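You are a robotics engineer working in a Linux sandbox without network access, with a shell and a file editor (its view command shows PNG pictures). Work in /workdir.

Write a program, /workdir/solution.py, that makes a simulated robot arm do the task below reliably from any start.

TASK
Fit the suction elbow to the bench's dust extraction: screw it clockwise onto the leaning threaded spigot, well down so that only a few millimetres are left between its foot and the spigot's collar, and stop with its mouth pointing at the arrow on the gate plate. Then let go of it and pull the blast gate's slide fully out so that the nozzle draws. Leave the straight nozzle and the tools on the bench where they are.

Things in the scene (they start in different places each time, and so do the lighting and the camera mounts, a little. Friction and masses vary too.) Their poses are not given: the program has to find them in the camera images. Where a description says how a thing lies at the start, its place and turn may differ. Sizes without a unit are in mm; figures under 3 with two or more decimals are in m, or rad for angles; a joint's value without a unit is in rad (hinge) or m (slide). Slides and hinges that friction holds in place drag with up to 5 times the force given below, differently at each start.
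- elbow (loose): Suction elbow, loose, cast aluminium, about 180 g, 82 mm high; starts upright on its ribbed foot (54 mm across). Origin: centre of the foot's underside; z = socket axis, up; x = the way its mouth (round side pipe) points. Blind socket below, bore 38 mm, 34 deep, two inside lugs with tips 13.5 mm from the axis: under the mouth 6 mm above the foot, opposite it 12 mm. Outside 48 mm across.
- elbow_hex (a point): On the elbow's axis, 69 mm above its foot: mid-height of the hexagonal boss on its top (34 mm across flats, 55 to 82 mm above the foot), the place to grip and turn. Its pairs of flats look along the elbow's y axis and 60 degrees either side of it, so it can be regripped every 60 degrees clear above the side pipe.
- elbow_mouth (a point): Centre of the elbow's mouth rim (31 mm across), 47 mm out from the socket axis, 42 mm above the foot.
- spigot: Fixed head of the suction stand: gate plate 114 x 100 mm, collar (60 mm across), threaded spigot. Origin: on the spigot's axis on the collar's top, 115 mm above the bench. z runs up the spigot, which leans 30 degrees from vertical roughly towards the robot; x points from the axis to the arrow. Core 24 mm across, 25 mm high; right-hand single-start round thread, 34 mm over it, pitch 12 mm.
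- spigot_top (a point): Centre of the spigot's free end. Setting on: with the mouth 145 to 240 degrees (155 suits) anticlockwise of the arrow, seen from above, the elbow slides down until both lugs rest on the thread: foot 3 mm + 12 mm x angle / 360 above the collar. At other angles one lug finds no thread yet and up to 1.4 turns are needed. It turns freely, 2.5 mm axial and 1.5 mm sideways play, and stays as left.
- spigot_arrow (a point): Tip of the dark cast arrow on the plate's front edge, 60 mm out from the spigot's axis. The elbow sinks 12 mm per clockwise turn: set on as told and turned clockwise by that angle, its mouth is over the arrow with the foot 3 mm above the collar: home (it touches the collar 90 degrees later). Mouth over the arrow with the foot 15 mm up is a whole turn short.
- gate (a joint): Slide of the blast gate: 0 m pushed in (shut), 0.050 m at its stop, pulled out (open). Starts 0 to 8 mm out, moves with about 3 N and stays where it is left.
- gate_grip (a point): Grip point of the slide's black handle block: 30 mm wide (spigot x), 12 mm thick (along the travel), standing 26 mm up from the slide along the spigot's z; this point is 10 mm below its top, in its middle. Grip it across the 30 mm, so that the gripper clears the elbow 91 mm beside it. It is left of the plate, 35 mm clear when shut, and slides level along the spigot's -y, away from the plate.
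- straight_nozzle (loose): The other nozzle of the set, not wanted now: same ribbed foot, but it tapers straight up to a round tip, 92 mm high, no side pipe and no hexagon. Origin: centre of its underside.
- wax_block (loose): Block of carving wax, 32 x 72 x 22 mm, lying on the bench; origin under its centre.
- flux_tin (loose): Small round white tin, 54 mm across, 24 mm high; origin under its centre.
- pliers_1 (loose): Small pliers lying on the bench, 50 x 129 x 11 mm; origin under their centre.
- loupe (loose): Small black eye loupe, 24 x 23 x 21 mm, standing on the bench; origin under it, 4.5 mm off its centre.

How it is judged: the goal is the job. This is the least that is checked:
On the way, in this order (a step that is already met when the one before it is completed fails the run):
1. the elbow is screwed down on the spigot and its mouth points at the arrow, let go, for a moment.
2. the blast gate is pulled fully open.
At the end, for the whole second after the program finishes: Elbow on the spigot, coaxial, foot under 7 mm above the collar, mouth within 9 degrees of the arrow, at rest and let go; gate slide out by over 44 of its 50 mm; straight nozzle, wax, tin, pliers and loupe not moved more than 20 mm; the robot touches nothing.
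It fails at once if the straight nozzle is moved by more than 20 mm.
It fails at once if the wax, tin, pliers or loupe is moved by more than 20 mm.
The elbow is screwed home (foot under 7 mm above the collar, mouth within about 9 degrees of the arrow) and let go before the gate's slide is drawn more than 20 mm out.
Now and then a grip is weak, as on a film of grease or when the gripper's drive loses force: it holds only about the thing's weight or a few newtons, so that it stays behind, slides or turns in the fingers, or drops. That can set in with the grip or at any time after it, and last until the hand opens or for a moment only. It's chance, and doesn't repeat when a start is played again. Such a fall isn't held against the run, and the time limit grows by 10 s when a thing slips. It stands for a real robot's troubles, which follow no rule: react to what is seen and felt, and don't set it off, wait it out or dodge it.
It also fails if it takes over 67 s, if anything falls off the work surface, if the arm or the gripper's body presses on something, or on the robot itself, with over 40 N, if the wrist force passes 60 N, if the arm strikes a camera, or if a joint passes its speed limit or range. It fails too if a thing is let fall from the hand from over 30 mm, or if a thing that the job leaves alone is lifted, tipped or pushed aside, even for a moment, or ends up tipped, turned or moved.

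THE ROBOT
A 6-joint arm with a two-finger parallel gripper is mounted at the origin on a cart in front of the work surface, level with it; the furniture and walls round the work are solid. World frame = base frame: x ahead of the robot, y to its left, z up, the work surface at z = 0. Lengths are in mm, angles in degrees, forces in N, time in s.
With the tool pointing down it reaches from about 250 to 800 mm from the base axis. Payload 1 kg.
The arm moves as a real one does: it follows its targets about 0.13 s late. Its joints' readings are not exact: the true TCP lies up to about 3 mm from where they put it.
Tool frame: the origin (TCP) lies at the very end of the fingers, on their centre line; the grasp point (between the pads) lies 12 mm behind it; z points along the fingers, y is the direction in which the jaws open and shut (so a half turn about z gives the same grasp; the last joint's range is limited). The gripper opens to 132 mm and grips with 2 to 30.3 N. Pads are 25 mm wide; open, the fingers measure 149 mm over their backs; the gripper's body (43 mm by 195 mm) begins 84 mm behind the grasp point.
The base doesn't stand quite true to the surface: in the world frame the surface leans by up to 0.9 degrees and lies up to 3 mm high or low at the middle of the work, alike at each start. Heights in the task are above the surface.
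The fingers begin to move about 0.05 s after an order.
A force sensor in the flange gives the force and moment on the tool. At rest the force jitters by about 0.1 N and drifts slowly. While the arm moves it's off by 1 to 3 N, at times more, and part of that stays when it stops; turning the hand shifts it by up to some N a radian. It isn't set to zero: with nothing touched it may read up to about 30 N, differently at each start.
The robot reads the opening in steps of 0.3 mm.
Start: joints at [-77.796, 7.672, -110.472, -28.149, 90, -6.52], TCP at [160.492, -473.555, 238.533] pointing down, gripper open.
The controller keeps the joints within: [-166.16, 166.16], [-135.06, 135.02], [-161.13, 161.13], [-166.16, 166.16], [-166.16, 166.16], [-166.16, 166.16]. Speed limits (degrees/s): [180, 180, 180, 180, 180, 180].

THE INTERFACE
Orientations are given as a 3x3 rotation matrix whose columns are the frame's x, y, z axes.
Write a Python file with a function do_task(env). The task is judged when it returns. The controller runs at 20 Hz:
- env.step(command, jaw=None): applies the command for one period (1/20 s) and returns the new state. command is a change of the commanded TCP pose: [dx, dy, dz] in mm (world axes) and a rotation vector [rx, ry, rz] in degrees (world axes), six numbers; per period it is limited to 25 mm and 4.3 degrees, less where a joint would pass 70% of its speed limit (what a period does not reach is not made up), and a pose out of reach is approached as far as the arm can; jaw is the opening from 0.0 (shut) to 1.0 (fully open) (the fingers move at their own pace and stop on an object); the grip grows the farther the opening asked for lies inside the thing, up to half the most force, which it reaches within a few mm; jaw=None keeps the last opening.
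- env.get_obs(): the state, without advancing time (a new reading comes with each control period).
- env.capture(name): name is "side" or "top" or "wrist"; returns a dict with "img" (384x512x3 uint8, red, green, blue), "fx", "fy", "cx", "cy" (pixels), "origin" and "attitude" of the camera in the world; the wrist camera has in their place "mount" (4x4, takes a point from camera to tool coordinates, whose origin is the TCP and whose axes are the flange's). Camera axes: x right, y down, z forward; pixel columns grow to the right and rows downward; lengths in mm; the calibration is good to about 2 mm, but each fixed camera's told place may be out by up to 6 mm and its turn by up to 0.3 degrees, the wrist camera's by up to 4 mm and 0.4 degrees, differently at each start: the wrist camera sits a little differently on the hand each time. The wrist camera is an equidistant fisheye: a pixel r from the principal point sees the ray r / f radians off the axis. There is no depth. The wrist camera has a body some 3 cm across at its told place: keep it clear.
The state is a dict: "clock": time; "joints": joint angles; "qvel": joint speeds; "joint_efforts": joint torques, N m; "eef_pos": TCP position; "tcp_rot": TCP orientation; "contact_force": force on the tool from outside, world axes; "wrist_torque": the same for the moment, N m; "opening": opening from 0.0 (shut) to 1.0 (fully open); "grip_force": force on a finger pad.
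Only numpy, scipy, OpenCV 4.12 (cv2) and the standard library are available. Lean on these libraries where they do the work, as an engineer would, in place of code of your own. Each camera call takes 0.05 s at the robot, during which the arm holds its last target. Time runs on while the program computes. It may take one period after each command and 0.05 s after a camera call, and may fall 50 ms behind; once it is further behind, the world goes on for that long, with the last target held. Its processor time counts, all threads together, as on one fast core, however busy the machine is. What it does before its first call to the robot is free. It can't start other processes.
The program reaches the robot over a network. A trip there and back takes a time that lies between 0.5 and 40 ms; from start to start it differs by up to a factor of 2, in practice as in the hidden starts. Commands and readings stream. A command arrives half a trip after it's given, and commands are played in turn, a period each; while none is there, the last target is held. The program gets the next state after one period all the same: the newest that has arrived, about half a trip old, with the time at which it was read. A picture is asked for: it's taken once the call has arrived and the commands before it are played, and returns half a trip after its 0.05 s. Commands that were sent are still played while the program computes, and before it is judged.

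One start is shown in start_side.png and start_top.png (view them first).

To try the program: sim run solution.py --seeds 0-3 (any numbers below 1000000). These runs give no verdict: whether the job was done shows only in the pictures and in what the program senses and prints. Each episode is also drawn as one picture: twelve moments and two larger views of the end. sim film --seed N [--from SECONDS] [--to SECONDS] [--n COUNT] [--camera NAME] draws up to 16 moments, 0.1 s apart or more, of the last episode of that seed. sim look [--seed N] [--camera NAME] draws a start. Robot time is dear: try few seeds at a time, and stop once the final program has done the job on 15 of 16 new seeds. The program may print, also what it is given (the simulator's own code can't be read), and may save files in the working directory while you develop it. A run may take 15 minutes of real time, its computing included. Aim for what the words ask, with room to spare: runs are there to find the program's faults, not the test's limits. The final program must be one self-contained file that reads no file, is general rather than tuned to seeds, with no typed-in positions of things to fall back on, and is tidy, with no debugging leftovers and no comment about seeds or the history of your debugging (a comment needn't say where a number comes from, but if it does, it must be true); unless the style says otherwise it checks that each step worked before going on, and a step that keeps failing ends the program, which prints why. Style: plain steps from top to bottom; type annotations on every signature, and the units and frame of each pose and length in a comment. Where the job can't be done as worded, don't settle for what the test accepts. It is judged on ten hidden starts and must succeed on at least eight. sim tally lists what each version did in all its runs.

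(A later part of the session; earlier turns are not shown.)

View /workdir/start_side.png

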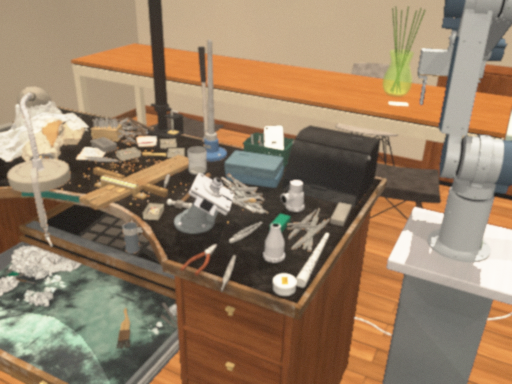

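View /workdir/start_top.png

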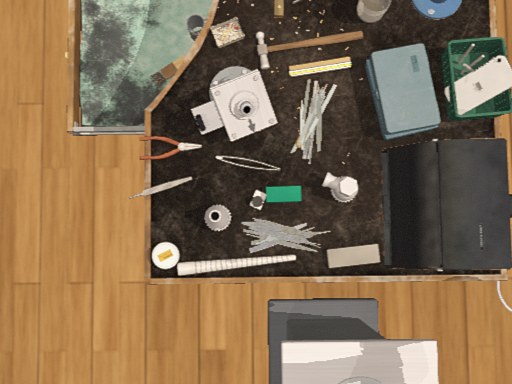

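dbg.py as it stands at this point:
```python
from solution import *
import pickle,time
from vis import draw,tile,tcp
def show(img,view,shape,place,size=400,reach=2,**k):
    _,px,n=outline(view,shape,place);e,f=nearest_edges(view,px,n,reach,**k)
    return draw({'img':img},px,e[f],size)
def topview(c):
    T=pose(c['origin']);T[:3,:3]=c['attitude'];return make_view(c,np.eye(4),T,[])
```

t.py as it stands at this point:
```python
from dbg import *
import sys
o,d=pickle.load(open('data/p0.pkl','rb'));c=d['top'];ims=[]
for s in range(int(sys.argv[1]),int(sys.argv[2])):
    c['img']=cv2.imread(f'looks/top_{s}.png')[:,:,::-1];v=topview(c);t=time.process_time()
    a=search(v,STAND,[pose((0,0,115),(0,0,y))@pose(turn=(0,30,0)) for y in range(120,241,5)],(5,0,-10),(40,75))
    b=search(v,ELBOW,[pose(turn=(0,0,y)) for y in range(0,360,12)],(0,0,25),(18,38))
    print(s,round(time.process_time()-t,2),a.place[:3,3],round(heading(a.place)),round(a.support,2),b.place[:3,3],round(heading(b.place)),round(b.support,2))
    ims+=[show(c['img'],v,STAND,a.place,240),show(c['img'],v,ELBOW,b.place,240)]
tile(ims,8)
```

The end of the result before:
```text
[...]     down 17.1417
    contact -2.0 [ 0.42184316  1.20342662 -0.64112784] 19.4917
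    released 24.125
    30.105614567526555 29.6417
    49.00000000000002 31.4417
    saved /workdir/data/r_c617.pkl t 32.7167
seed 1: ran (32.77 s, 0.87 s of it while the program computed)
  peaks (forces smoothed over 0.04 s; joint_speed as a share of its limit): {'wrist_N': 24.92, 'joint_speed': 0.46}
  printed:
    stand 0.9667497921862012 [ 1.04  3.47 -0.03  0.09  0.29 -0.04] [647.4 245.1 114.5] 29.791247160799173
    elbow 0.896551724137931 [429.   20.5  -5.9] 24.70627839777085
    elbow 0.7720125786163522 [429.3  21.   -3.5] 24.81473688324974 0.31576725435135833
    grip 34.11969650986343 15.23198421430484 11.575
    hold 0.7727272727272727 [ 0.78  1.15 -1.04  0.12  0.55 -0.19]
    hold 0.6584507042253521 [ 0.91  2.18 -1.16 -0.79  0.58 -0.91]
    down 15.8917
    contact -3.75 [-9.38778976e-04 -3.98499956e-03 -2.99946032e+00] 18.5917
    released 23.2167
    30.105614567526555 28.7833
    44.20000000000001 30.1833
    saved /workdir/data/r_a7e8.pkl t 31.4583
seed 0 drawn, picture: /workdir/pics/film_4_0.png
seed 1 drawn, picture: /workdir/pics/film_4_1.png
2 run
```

```bash
cd /workdir; cat >> dbg.py <<'E'
def load(n): return pickle.load(open(f'data/r_{n}.pkl','rb'))
def showfit(f,sh,size=400,r=None):
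    r=r or Fit(**f['r']);v=replace(View(**f['views'][-1]),mount=r.mount)
    im=show(sh[f['shot']][1]['img'],v,Shape(**f['shape']),r.place,size);cv2.putText(im,'%.1fs %.2f'%(f['t'],r.support),(5,18),0,.6,(0,255,255),2);return im
E
cat > t.py <<'E'
from dbg import *
ims=[];raw=[]
for n in('c617','a7e8'):
    l,sh,F=load(n);ims+=[showfit(f,sh,480) for f in F[1:]]
    raw+=[s[1]['img'][:,:,::-1] for s in sh[-8:]]
    print(sh[0][1]['mount'][:3,3])
    S=F[0]['r']['place']
    for o in l[::2]:
        T=inv(S)@tcp(o)
        if 15.8<o['clock']<24 or 28.5<o['clock']<31.6: print('%.2f'%o['clock'],T[:3,3],round(heading(T)),o['contact_force']@o['tcp_rot'],o['wrist_torque']@o['tcp_rot'],round(o['opening']*132,1),round(o['grip_force'],1))
tile(ims,4);tile(raw,4,'m2.png')
E
python3 t.py
```

View /workdir/m.png

View /workdir/m2.png

```text
[  70.73  -17.   -154.7 ]
15.97 [  0.57   0.59 117.74] -78 [-2.39 -5.64 12.47] [ 0.57 -0.01 -0.04] 34.1 15.1
16.07 [  0.83   0.18 117.08] -78 [-3.13 -5.55 12.01] [ 0.55 -0.01 -0.04] 34.1 15.1
16.17 [  2.19  -0.   113.74] -78 [-3.09 -5.71 11.4 ] [ 0.54 -0.02 -0.05] 34.1 15.1
16.27 [  3.68  -0.08 106.16] -78 [-3.43 -6.08 11.96] [ 0.59 -0.01 -0.04] 34.1 15.1
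16.37 [ 2.89 -0.05 97.37] -78 [-3.73 -6.3  12.08] [ 0.57 -0.01 -0.05] 34.1 15.1
16.47 [ 2.63 -0.03 90.47] -78 [-2.67 -6.   12.02] [ 0.56 -0.03 -0.04] 34.1 15.1
16.57 [ 2.34 -0.02 87.89] -78 [-2.44 -5.61 12.35] [ 0.57 -0.02 -0.04] 34.1 15.1
16.67 [ 1.59 -0.01 88.05] -78 [-2.35 -5.79 11.9 ] [ 0.57 -0.01 -0.04] 34.1 15.1
16.77 [ 1.29 -0.   88.17] -78 [-2.49 -6.31 12.1 ] [ 0.58 -0.01 -0.05] 34.1 15.1
16.87 [ 0.98 -0.   88.29] -78 [-2.55 -5.88 12.31] [ 0.57 -0.01 -0.04] 34.1 15.1
16.97 [ 0.69 -0.   88.38] -78 [-2.86 -6.37 12.18] [ 0.57 -0.02 -0.05] 34.1 15.1
17.07 [ 0.53  0.   88.43] -78 [-2.93 -6.05 12.14] [ 0.58 -0.02 -0.05] 34.1 15.1
17.24 [ 0.47  0.   88.46] -78 [-2.68 -5.79 12.05] [ 0.57 -0.02 -0.04] 34.1 15.1
17.34 [ 0.31  0.01 88.51] -78 [-2.81 -6.1  12.26] [ 0.59 -0.03 -0.05] 34.1 15.1
17.44 [-0.71  0.04 88.96] -78 [-2.74 -6.75 12.48] [ 0.59 -0.   -0.05] 34.1 15.1
17.54 [-1.62  0.76 88.6 ] -78 [-2.45 -6.16 12.32] [ 0.58 -0.02 -0.04] 34.1 15.1
17.64 [-0.96  1.62 86.27] -78 [-2.41 -5.71 12.77] [ 0.59 -0.02 -0.05] 34.1 15.1
17.74 [ 0.02  2.15 83.56] -78 [-2.29 -6.42 11.55] [ 0.6  -0.01 -0.04] 34.1 15.1
17.84 [ 0.61  2.27 81.33] -78 [-2.17 -5.5  12.02] [ 0.58 -0.01 -0.04] 34.1 15.1
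17.94 [ 0.77  2.27 79.65] -78 [-2.54 -5.51 11.81] [ 0.56 -0.02 -0.04] 34.1 15.1
18.04 [ 0.66  2.28 78.33] -78 [-2.77 -5.46 11.84] [ 0.55 -0.03 -0.04] 34.1 15.1
18.14 [ 0.48  2.28 77.16] -78 [-2.68 -5.96 11.55] [ 0.57 -0.02 -0.03] 34.1 15.1
18.24 [ 0.32  2.29 75.97] -78 [-2.85 -6.78 12.05] [ 0.59 -0.02 -0.05] 34.1 15.1
18.34 [ 0.21  2.3  74.74] -78 [-3.14 -6.06 11.83] [ 0.58 -0.03 -0.04] 34.1 15.1
18.44 [ 0.16  2.29 73.43] -78 [-2.8  -5.93 11.66] [ 0.58 -0.06 -0.04] 34.1 15.1
18.54 [ 0.19  1.49 72.12] -78 [-2.67 -5.67 11.41] [ 0.57 -0.02 -0.05] 34.1 15.1
18.64 [ 0.3   0.39 71.05] -78 [-2.27 -6.16 11.82] [ 0.57 -0.01 -0.04] 34.1 15.1
18.74 [ 0.32 -0.32 70.5 ] -78 [-2.72 -6.12 11.71] [ 0.59 -0.02 -0.05] 34.1 15.1
18.84 [ 0.24 -0.5  70.07] -78 [-2.41 -6.33 12.2 ] [ 0.57 -0.04 -0.04] 34.1 15.1
18.94 [ 0.22 -0.5  69.57] -78 [-3.24 -5.73 12.06] [ 0.58 -0.03 -0.05] 34.1 15.1
19.04 [ 0.25 -0.5  69.04] -78 [-3.09 -6.14 12.08] [ 0.58 -0.04 -0.05] 34.1 15.1
19.14 [ 0.28 -0.5  68.51] -78 [-2.92 -6.13 11.97] [ 0.57 -0.03 -0.04] 34.1 15.1
19.24 [ 0.3  -0.5  67.99] -78 [-2.3  -5.94 11.76] [ 0.57 -0.02 -0.04] 34.1 15.1
19.34 [ 0.27 -0.5  67.51] -78 [-2.53 -6.6  11.08] [ 0.65 -0.02 -0.03] 34.1 15.1
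19.44 [-0.18 -0.33 67.39] -78 [-2.2  -6.67  8.49] [ 0.69 -0.   -0.03] 34.1 15.1
19.54 [-0.69  0.56 67.18] -78 [-2.64 -5.98  6.56] [ 0.58 -0.   -0.04] 34.1 15.1
19.64 [-1.07  1.55 66.91] -78 [-1.9  -4.8   5.99] [ 0.37  0.01 -0.03] 34.1 15.1
19.74 [-1.13  1.99 66.9 ] -78 [-2.   -4.99  5.75] [ 0.34  0.11 -0.02] 34.1 15.1
19.84 [-1.14  2.16 66.89] -78 [-1.73 -4.52  5.56] [ 0.29  0.17 -0.02] 34.1 15.1
19.94 [-0.93  2.37 66.95] -78 [-2.31 -4.63  7.39] [ 0.27  0.02 -0.03] 34.1 15.1
20.04 [-0.33  2.75 67.05] -78 [-2.38 -5.21  9.25] [ 0.44 -0.01 -0.04] 34.1 15.1
20.14 [ 0.76  2.81 67.1 ] -78 [-2.86 -5.74 11.42] [ 0.53 -0.01 -0.03] 34.1 15.1
20.32 [ 1.02  2.81 68.11] -78 [-2.62 -5.53 12.43] [ 0.55 -0.01 -0.04] 34.1 15.1
20.43 [ 0.85  2.81 68.43] -80 [-2.68 -5.66 12.54] [ 0.56 -0.04 -0.05] 34.1 15.1
20.52 [ 0.84  2.81 68.45] -84 [-3.77 -6.31 11.84] [ 0.57 -0.1  -0.05] 34.1 15.1
20.62 [ 0.85  2.81 68.44] -89 [-3.78 -6.22 13.13] [ 0.58 -0.13 -0.05] 34.1 15.1
20.73 [ 0.85  2.9  68.44] -94 [-3.5  -7.14 12.99] [ 0.58 -0.18 -0.05] 34.1 15.1
20.82 [ 0.85  2.91 68.45] -100 [-4.46 -6.77 11.94] [ 0.58 -0.26 -0.05] 34.1 15.1
20.93 [ 0.6   2.32 68.69] -105 [-5.02 -7.43 12.7 ] [ 0.58 -0.3  -0.06] 34.1 15.1
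21.02 [ 0.45  1.64 68.86] -111 [-4.48 -6.46 12.84] [ 0.52 -0.32 -0.06] 34.1 15.1
21.12 [ 0.5  1.  68.8] -116 [-4.08 -5.17 13.99] [ 0.46 -0.3  -0.07] 34.1 15.1
21.23 [ 0.81  0.64 68.3 ] -122 [-5.72 -4.47 12.46] [ 0.51 -0.47 -0.06] 34.1 15.1
21.32 [ 1.3   0.41 67.6 ] -127 [-6.16 -5.44 12.17] [ 0.49 -0.51 -0.06] 34.1 15.1
21.43 [ 1.83  0.28 66.87] -133 [-5.32 -5.89 12.63] [ 0.45 -0.56 -0.06] 34.1 15.1
21.52 [ 2.23  0.21 66.27] -138 [-6.45 -6.68 11.78] [ 0.43 -0.6  -0.06] 34.1 15.1
21.62 [ 1.92  0.17 66.01] -144 [-6.42 -5.06 12.35] [ 0.36 -0.65 -0.07] 34.1 15.1
21.73 [ 1.57  0.13 65.86] -149 [-6.57 -4.89 11.51] [ 0.33 -0.67 -0.07] 34.1 15.1
21.82 [ 1.29  0.05 65.75] -155 [-6.72 -4.07 12.77] [ 0.28 -0.71 -0.07] 34.1 15.1
21.93 [ 1.11 -0.05 65.64] -160 [-6.07 -4.73 11.07] [ 0.22 -0.73 -0.07] 34.1 15.1
22.02 [ 0.96 -0.17 65.54] -166 [-7.73 -4.6  11.72] [ 0.17 -0.76 -0.07] 34.1 15.1
22.12 [ 0.85 -0.27 65.43] -171 [-7.96 -3.13 11.79] [ 0.11 -0.77 -0.07] 34.1 15.1
22.23 [ 0.84 -0.38 65.25] -177 [-7.83 -3.35 12.  ] [ 0.06 -0.78 -0.07] 34.1 15.1
22.32 [ 0.82 -0.47 65.08] 178 [-7.69 -3.55 12.48] [-0.02 -0.79 -0.07] 34.1 15.1
22.43 [ 0.81 -0.54 64.88] 172 [-7.8  -3.16 12.03] [-0.06 -0.78 -0.07] 34.1 15.1
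22.52 [ 0.77 -0.59 64.69] 167 [-8.1  -2.69 12.04] [-0.13 -0.77 -0.06] 34.1 15.1
22.62 [ 0.73 -0.63 64.5 ] 161 [-8.95 -1.25 11.49] [-0.18 -0.77 -0.08] 34.1 15.1
22.73 [ 0.69 -0.67 64.3 ] 156 [-8.24 -1.35 11.01] [-0.23 -0.75 -0.07] 34.1 15.1
22.82 [ 0.63 -0.69 64.1 ] 150 [-8.18 -2.36 12.76] [-0.28 -0.72 -0.07] 34.1 15.1
22.93 [ 0.58 -0.72 63.89] 145 [-8.17 -1.64 11.11] [-0.35 -0.68 -0.06] 34.1 15.1
23.02 [ 0.47 -0.73 63.73] 139 [-8.89 -0.38 11.84] [-0.38 -0.65 -0.06] 34.1 15.1
23.12 [ 0.34 -0.75 63.57] 134 [-7.8  -0.78 11.08] [-0.43 -0.63 -0.06] 34.1 15.1
23.23 [ 0.25 -0.75 63.39] 128 [-8.34 -0.06 11.36] [-0.46 -0.58 -0.06] 34.1 15.1
23.32 [ 0.15 -0.75 63.21] 123 [-7.32  0.1  12.06] [-0.51 -0.53 -0.05] 34.1 15.1
23.43 [ 0.09 -0.75 63.12] 121 [-6.98  0.12 11.86] [-0.53 -0.53 -0.05] 34.1 15.1
23.52 [-0.22 -1.6  62.72] 120 [-7.6   1.28 12.24] [-0.81 -0.61 -0.06] 34.1 15.1
23.70 [-0.89 -3.63 62.04] 120 [-7.11 -0.04  9.04] [-0.36 -0.43 -0.06] 35.8 0.2
23.80 [-2.94 -4.36 62.9 ] 120 [-6.31 -0.8  10.55] [-0.32 -0.38 -0.06] 54.2 0.0
23.90 [-3.06 -4.74 62.91] 120 [-6.36 -0.54 10.61] [-0.34 -0.38 -0.06] 60.9 0.0
28.59 [ -1.18 -94.83  29.22] 90 [-5.24  0.86 10.85] [-0.41 -0.22 -0.04] 61.9 0.0
28.69 [ -2.73 -94.9   27.19] 90 [-5.4   0.21  9.68] [-0.38 -0.22 -0.05] 61.9 0.0
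28.79 [ -2.71 -94.93  18.3 ] 90 [-4.73  0.74  9.35] [-0.39 -0.21 -0.04] 61.9 0.0
28.89 [ -1.66 -94.79   5.9 ] 90 [-4.79  0.36  9.97] [-0.39 -0.21 -0.04] 61.9 0.0
28.99 [ -0.94 -94.65  -4.93] 90 [-5.01 -0.69 10.61] [-0.39 -0.21 -0.05] 61.9 0.0
29.09 [ -0.59 -94.58 -11.06] 90 [-4.79 -0.12 10.63] [-0.39 -0.2  -0.05] 61.9 0.0
29.19 [ -0.84 -94.64 -12.38] 90 [-4.77  0.54  9.99] [-0.38 -0.21 -0.04] 61.9 0.0
29.29 [ -1.19 -94.69 -12.23] 90 [-4.8   0.36 10.4 ] [-0.38 -0.21 -0.04] 61.9 0.0
29.39 [ -1.18 -94.71 -12.24] 90 [-5.27  0.66 10.57] [-0.39 -0.21 -0.05] 61.9 0.0
29.49 [ -1.18 -94.72 -12.23] 90 [-5.32  0.33 10.26] [-0.4  -0.21 -0.04] 52.2 0.0
29.59 [  0.11 -94.8  -12.67] 90 [ -1.87  32.02 -17.46] [-6.2   0.47 -0.15] 30.1 15.3
29.69 [  0.31 -94.82 -12.66] 90 [-2.61 12.17 -6.51] [-2.78  0.17 -0.14] 30.1 15.1
29.79 [  0.31 -94.82 -12.66] 90 [-3.04 12.5  -6.33] [-2.83  0.14 -0.14] 30.1 15.1
29.89 [  0.32 -94.81 -12.62] 90 [-1.33 10.54 -3.66] [-2.53  0.41 -0.22] 30.1 15.1
29.99 [  0.32 -95.63 -12.56] 90 [1.5  9.71 1.19] [-2.23  0.93 -0.37] 30.1 15.1
30.09 [  0.33 -99.27 -12.52] 90 [2.5  9.99 2.53] [-2.13  0.94 -0.41] 30.1 15.2
30.19 [   0.33 -104.44  -12.51] 90 [ 2.52 10.29  2.63] [-2.14  0.98 -0.32] 30.1 15.2
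30.29 [   0.35 -110.02  -12.49] 90 [1.99 9.81 3.65] [-2.15  1.03 -0.23] 30.1 15.2
30.39 [   0.35 -115.42  -12.47] 90 [ 2.02 10.01  4.26] [-2.17  1.05 -0.13] 30.1 15.2
30.49 [   0.37 -120.41  -12.45] 90 [ 1.52 10.05  3.84] [-2.19  1.08 -0.06] 30.1 15.2
30.59 [   0.37 -124.96  -12.43] 90 [ 2.29 10.04  4.37] [-2.22  1.1   0.  ] 30.1 15.2
30.69 [   0.37 -129.21  -12.42] 90 [ 1.8  10.78  3.72] [-2.25  1.11  0.04] 30.1 15.1
30.79 [   0.38 -133.22  -12.4 ] 90 [ 1.26 10.45  4.26] [-2.26  1.1   0.09] 30.1 15.1
30.89 [   0.38 -135.8   -12.38] 90 [ 1.95 10.63  4.91] [-2.22  1.11  0.12] 30.1 15.1
30.99 [   0.38 -137.09  -12.37] 90 [ 2.03 10.33  5.25] [-2.23  1.11  0.12] 30.1 15.1
31.09 [   0.38 -138.19  -12.36] 90 [ 2.19 10.61  6.1 ] [-2.24  1.09  0.1 ] 30.1 15.1
31.19 [   0.38 -139.28  -12.36] 90 [ 2.02 10.44  6.42] [-2.24  1.09  0.1 ] 30.1 15.1
31.29 [   0.36 -139.74  -12.38] 90 [ 4.85 12.06  4.51] [-2.54  1.6   0.04] 30.1 15.1
31.39 [   0.33 -139.75  -12.41] 90 [ 7.7  13.42  1.79] [-2.81  2.04 -0.09] 30.1 15.2
31.49 [   0.31 -139.78  -12.44] 90 [11.19 15.24 -1.28] [-3.18  2.62 -0.21] 30.1 15.2
31.59 [  -2.3  -144.42  -11.04] 90 [-5.35  0.73 10.23] [-0.4  -0.23 -0.04] 39.8 0.0
[  70.73  -17.01 -154.7 ]
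15.94 [-1.33 -0.08 89.33] -138 [-2.68 -3.42  2.04] [ 0.35 -0.38 -0.04] 34.1 15.2
16.04 [-0.94 -0.2  89.16] -138 [-2.89 -3.84  2.21] [ 0.35 -0.38 -0.04] 34.1 15.2
16.14 [-0.27 -0.41 88.86] -138 [-2.93 -3.65  2.15] [ 0.36 -0.4  -0.04] 34.1 15.2
16.24 [-0.22 -0.34 88.86] -138 [-2.62 -3.5   1.76] [ 0.35 -0.4  -0.04] 34.1 15.2
16.34 [ 0.43 -0.36 87.7 ] -138 [-2.64 -3.32  1.65] [ 0.34 -0.37 -0.03] 34.1 15.2
16.44 [ 2.04 -0.56 84.83] -138 [-2.24 -3.5   1.94] [ 0.35 -0.39 -0.04] 34.1 15.2
16.54 [ 2.92 -0.98 81.92] -138 [-2.73 -3.97  1.92] [ 0.37 -0.39 -0.04] 34.1 15.2
16.64 [ 1.5  -0.77 80.44] -138 [-2.46 -3.12  2.05] [ 0.35 -0.38 -0.04] 34.1 15.2
16.74 [-0.01 -0.5  79.48] -138 [-2.09 -3.51  1.94] [ 0.34 -0.38 -0.04] 34.1 15.2
16.84 [-0.83 -0.33 78.51] -138 [-2.7  -3.57  2.41] [ 0.35 -0.39 -0.05] 34.1 15.2
16.94 [-1.1  -0.24 77.41] -138 [-2.45 -3.4   1.63] [ 0.35 -0.38 -0.04] 34.1 15.2
17.04 [-1.03 -0.22 76.17] -138 [-2.93 -3.64  1.85] [ 0.35 -0.38 -0.04] 34.1 15.2
17.14 [-0.81 -0.23 74.82] -138 [-2.43 -3.77  2.06] [ 0.35 -0.38 -0.04] 34.1 15.2
17.24 [-0.58 -0.26 73.41] -138 [-2.65 -3.58  2.48] [ 0.35 -0.39 -0.04] 34.1 15.2
17.34 [-0.35 -0.3  72.05] -138 [-3.29 -3.78  2.83] [ 0.35 -0.39 -0.04] 34.1 15.2
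17.44 [-0.18 -0.35 71.18] -138 [-2.62 -3.41  2.03] [ 0.35 -0.39 -0.05] 34.1 15.2
17.54 [-0.18 -0.35 70.69] -138 [-2.34 -3.53  2.  ] [ 0.35 -0.38 -0.04] 34.1 15.2
17.64 [-0.2  -0.35 70.21] -138 [-2.56 -3.66  2.19] [ 0.35 -0.39 -0.05] 34.1 15.2
17.74 [-0.19 -0.36 69.69] -138 [-1.97 -3.71  2.35] [ 0.36 -0.38 -0.04] 34.1 15.2
17.84 [-0.15 -0.36 69.15] -138 [-1.94 -3.55  2.06] [ 0.35 -0.38 -0.05] 34.1 15.2
17.94 [-0.13 -0.37 68.62] -138 [-2.21 -3.35  1.94] [ 0.35 -0.39 -0.04] 34.1 15.2
18.04 [-0.12 -0.38 68.11] -138 [-2.32 -3.76  2.08] [ 0.35 -0.38 -0.04] 34.1 15.2
18.14 [-0.12 -0.38 67.61] -138 [-2.79 -3.37  2.04] [ 0.35 -0.38 -0.04] 34.1 15.2
18.24 [-0.12 -0.38 67.11] -138 [-2.44 -3.21  1.65] [ 0.35 -0.38 -0.04] 34.1 15.2
18.34 [-0.13 -0.38 66.62] -138 [-2.44 -3.14  1.87] [ 0.35 -0.39 -0.04] 34.1 15.2
18.44 [-0.13 -0.38 66.13] -138 [-2.35 -3.52  1.48] [ 0.35 -0.38 -0.04] 34.1 15.2
18.54 [-0.13 -0.37 65.63] -138 [-2.51 -3.58  1.61] [ 0.35 -0.39 -0.04] 34.1 15.2
18.64 [-0.13 -0.37 65.14] -138 [-2.67 -3.16  1.77] [ 0.35 -0.38 -0.04] 34.1 15.2
18.74 [-0.09 -0.38 64.74] -138 [-2.67 -3.47  2.  ] [ 0.35 -0.39 -0.03] 34.1 15.2
18.84 [-0.09 -0.38 64.74] -138 [-2.64 -3.52  2.09] [ 0.36 -0.39 -0.04] 34.1 15.2
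18.94 [-0.09 -0.38 64.73] -138 [-2.96 -3.25  1.95] [ 0.35 -0.39 -0.03] 34.1 15.2
19.04 [-0.09 -0.38 64.74] -138 [-3.07 -3.23  2.09] [ 0.35 -0.38 -0.03] 34.1 15.2
19.14 [-0.4  -0.35 65.17] -138 [-3.12 -3.25  1.99] [ 0.35 -0.39 -0.04] 34.1 15.2
19.24 [-0.94 -0.34 66.07] -138 [-2.48 -3.11  2.24] [ 0.36 -0.38 -0.04] 34.1 15.2
19.42 [-1.   -0.57 67.23] -138 [-2.78 -3.23  2.6 ] [ 0.36 -0.39 -0.03] 34.1 15.2
19.52 [-0.74 -0.7  67.31] -139 [-2.47 -3.51  2.3 ] [ 0.35 -0.4  -0.03] 34.1 15.2
19.62 [-0.6  -0.73 67.24] -144 [-2.78 -3.51  1.68] [ 0.3  -0.42 -0.03] 34.1 15.2
19.72 [-0.59 -0.73 67.23] -149 [-3.18 -2.87  1.72] [ 0.27 -0.46 -0.02] 34.1 15.2
19.82 [-0.6  -0.74 67.24] -154 [-3.13 -0.8   2.39] [ 0.23 -0.47 -0.02] 34.1 15.2
19.92 [-0.6  -0.73 67.24] -159 [-3.18 -0.98  1.79] [ 0.19 -0.49 -0.01] 34.1 15.2
20.02 [-0.6  -0.73 67.23] -165 [-3.45 -1.02  2.59] [ 0.13 -0.49 -0.  ] 34.1 15.2
20.12 [-1.01 -1.53 67.26] -171 [ 0.55 -2.75  3.22] [ 0.51  0.32 -0.09] 34.1 15.2
20.22 [-0.13 -1.46 66.32] -176 [-3.49 -0.28  3.75] [ 0.06 -0.62  0.03] 34.1 15.2
20.32 [ 0.59 -1.52 65.25] 178 [-3.08  1.41  2.39] [-0.03 -0.52  0.02] 34.1 15.2
20.42 [ 1.2  -1.51 64.44] 173 [-2.17  1.53  3.22] [-0.07 -0.52  0.03] 34.1 15.2
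20.52 [ 1.23 -1.29 64.02] 167 [-1.57  1.85  1.64] [-0.12 -0.5   0.04] 34.1 15.2
20.62 [ 0.66 -0.94 63.96] 162 [-3.05  3.37  2.24] [-0.16 -0.48  0.05] 34.1 15.2
20.72 [ 0.14 -0.62 63.98] 156 [-1.07  3.55  1.89] [-0.21 -0.45  0.05] 34.1 15.2
20.82 [-0.24 -0.38 63.98] 151 [-1.48  4.    2.31] [-0.26 -0.44  0.05] 34.1 15.2
20.92 [-0.46 -0.2  63.92] 145 [-1.54  4.95  2.05] [-0.3  -0.42  0.05] 34.1 15.2
21.02 [-0.55 -0.08 63.82] 140 [0.15 4.3  1.86] [-0.33 -0.38  0.05] 34.1 15.2
21.12 [-0.57 -0.02 63.68] 134 [0.13 4.12 2.4 ] [-0.38 -0.35  0.06] 34.1 15.2
21.22 [-0.53  0.01 63.5 ] 129 [0.11 5.14 1.97] [-0.41 -0.31  0.06] 34.1 15.2
21.32 [-0.47  0.03 63.31] 123 [1.09 5.75 1.79] [-0.43 -0.26  0.06] 34.1 15.2
21.42 [-0.42  0.05 63.1 ] 118 [2.16 4.54 1.87] [-0.45 -0.24  0.06] 34.1 15.2
21.52 [-0.37  0.08 62.91] 112 [2.1  5.39 2.51] [-0.47 -0.19  0.05] 34.1 15.2
21.62 [-0.32  0.1  62.72] 107 [2.93 6.07 1.8 ] [-0.5  -0.13  0.06] 34.1 15.2
21.72 [-0.29  0.13 62.53] 101 [4.39 4.71 0.96] [-0.5  -0.09  0.04] 34.1 15.2
21.82 [-0.25  0.16 62.34] 96 [4.4  4.33 1.5 ] [-0.51 -0.05  0.05] 34.1 15.2
21.92 [-0.22  0.18 62.16] 90 [4.64 5.5  1.35] [-0.5   0.01  0.05] 34.1 15.2
22.02 [-0.19  0.21 61.98] 85 [5.31 5.13 2.2 ] [-0.5   0.06  0.04] 34.1 15.2
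22.12 [-0.15  0.24 61.8 ] 79 [5.86 4.03 3.13] [-0.5   0.11  0.03] 34.1 15.2
22.22 [-0.12  0.26 61.63] 74 [6.63 3.12 2.05] [-0.49  0.16  0.02] 34.1 15.2
22.32 [-0.08  0.29 61.45] 68 [8.22 3.33 2.  ] [-0.47  0.2   0.01] 34.1 15.2
22.42 [-0.04  0.3  61.28] 63 [8.11 3.45 2.22] [-0.45  0.25  0.02] 34.1 15.2
22.52 [-0.03  0.32 61.17] 61 [7.99 3.2  1.49] [-0.45  0.27  0.01] 34.1 15.2
22.62 [-0.32  0.95 60.88] 60 [5.77 4.2  1.35] [-0.79 -0.15  0.  ] 34.1 15.2
22.79 [-0.15  2.18 59.88] 60 [7.74 1.98 0.29] [-0.24  0.22  0.01] 35.8 0.0
22.89 [-1.    4.36 60.58] 59 [6.7  1.6  0.87] [-0.24  0.17 -0.01] 54.2 0.0
22.99 [-0.74  5.01 60.44] 59 [6.97 2.01 0.51] [-0.26  0.17  0.  ] 60.9 0.0
23.09 [-0.54  5.02 60.18] 59 [6.63 2.47 0.62] [-0.26  0.17  0.  ] 61.9 0.0
23.27 [-0.39  5.01 59.99] 59 [6.83 2.1  0.48] [-0.25  0.16 -0.01] 61.9 0.0
23.37 [-0.39  5.   59.98] 59 [7.1  2.09 0.41] [-0.26  0.17 -0.  ] 61.9 0.0
23.47 [ 0.28  4.95 61.88] 59 [7.47 1.81 1.69] [-0.26  0.16  0.  ] 61.9 0.0
23.57 [ 0.97  4.8  74.89] 59 [7.2  3.46 1.  ] [-0.26  0.17  0.01] 61.9 0.0
23.67 [-0.54  5.11 92.74] 59 [ 7.51  2.88 -1.16] [-0.24  0.16 -0.  ] 61.9 0.0
23.77 [ -1.63   5.25 102.55] 59 [7.52 1.66 0.23] [-0.24  0.16  0.01] 63.9 0.0
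23.87 [ -0.61   4.9  103.79] 59 [7.25 2.26 0.73] [-0.25  0.17 -0.01] 82.6 0.0
23.97 [  0.39   4.53 103.25] 59 [6.73 1.6  1.  ] [-0.25  0.16 -0.  ] 106.0 0.0
28.58 [ -0.4  -94.37 -12.83] 90 [5.69 3.85 0.79] [-0.3   0.02  0.03] 52.2 0.0
28.68 [ -0.14 -94.39 -12.94] 90 [ 2.84 15.77 -9.85] [-3.33 -0.56 -0.01] 29.8 12.9
28.78 [ -0.03 -94.39 -12.96] 90 [ 4.2  13.48 -8.23] [-2.2  -0.25 -0.01] 30.1 15.1
28.88 [ -0.03 -94.39 -12.96] 90 [ 4.12 13.72 -8.44] [-2.19 -0.27 -0.01] 30.1 15.1
28.98 [ -0.04 -94.38 -12.95] 90 [ 7.68 13.39 -8.87] [-2.11  0.32 -0.01] 30.1 15.1
29.08 [  0.   -94.36 -12.92] 90 [15.8  10.85 -6.49] [-1.57  1.71 -0.11] 30.1 15.1
29.18 [  0.01 -96.28 -12.91] 90 [16.27  9.78 -6.57] [-1.38  1.94 -0.21] 30.1 15.1
29.28 [   0.03 -100.91  -12.87] 90 [16.63  8.3  -3.05] [-1.06  2.03 -0.19] 30.1 15.1
29.38 [   0.04 -106.69  -12.83] 90 [16.25  6.48 -0.4 ] [-0.78  2.14 -0.08] 30.1 15.1
29.48 [   0.05 -112.54  -12.79] 90 [16.39  5.4   1.95] [-0.53  2.26  0.04] 30.1 15.1
29.58 [   0.06 -118.05  -12.76] 90 [17.49  4.04  5.02] [-0.29  2.27  0.14] 30.1 15.1
29.68 [   0.07 -123.04  -12.73] 90 [16.66  2.76  7.45] [-0.07  2.27  0.2 ] 30.1 15.1
29.78 [   0.08 -127.54  -12.69] 90 [16.06  2.24  8.62] [0.13 2.27 0.25] 30.1 15.1
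29.88 [   0.09 -131.68  -12.66] 90 [16.64  0.6  10.91] [0.33 2.29 0.3 ] 30.1 15.1
29.98 [   0.09 -135.18  -12.62] 90 [16.5  -0.36 12.87] [0.52 2.27 0.35] 30.1 15.1
30.08 [   0.11 -136.82  -12.59] 90 [17.59 -1.48 14.54] [0.76 2.5  0.37] 30.1 15.1
30.18 [   0.12 -136.81  -12.55] 90 [19.56 -2.44 17.85] [1.02 2.8  0.27] 30.1 15.1
30.28 [  -0.42 -139.54  -12.15] 90 [ 2.73  3.29 -0.08] [-0.25 -0.21  0.04] 31.8 0.0
30.38 [  -0.94 -144.51  -10.98] 90 [5.05 3.2  0.56] [-0.29  0.    0.03] 50.5 0.0
30.48 [  -0.88 -146.45  -10.22] 90 [5.21 3.43 1.03] [-0.3   0.    0.03] 60.5 0.0
30.58 [  -0.82 -146.73   -9.71] 90 [5.41 3.31 0.59] [-0.3   0.02  0.04] 61.9 0.0
30.68 [  -0.77 -146.83   -9.44] 90 [5.11 3.47 1.03] [-0.31  0.01  0.04] 61.9 0.0
30.78 [  -0.69 -146.93   -8.96] 90 [5.   3.91 0.57] [-0.3   0.01  0.03] 61.9 0.0
30.88 [  -0.7  -147.41   -4.03] 90 [5.   3.81 0.96] [-0.29  0.02  0.05] 61.9 0.0
30.98 [  -0.27 -148.86   10.73] 90 [6.62 4.59 1.62] [-0.3   0.01  0.03] 61.9 0.0
31.08 [  -1.66 -149.86   30.03] 91 [5.81 3.35 0.95] [-0.3   0.    0.05] 61.9 0.0
31.18 [  -2.86 -149.75   40.54] 91 [4.79 3.44 0.14] [-0.3   0.01  0.03] 61.9 0.0
31.28 [  -1.91 -148.72   41.42] 91 [5.4  3.95 0.64] [-0.32  0.02  0.04] 61.9 0.0
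31.38 [  -1.26 -147.15   41.12] 90 [5.08 3.81 0.15] [-0.3   0.    0.04] 61.9 0.0
```

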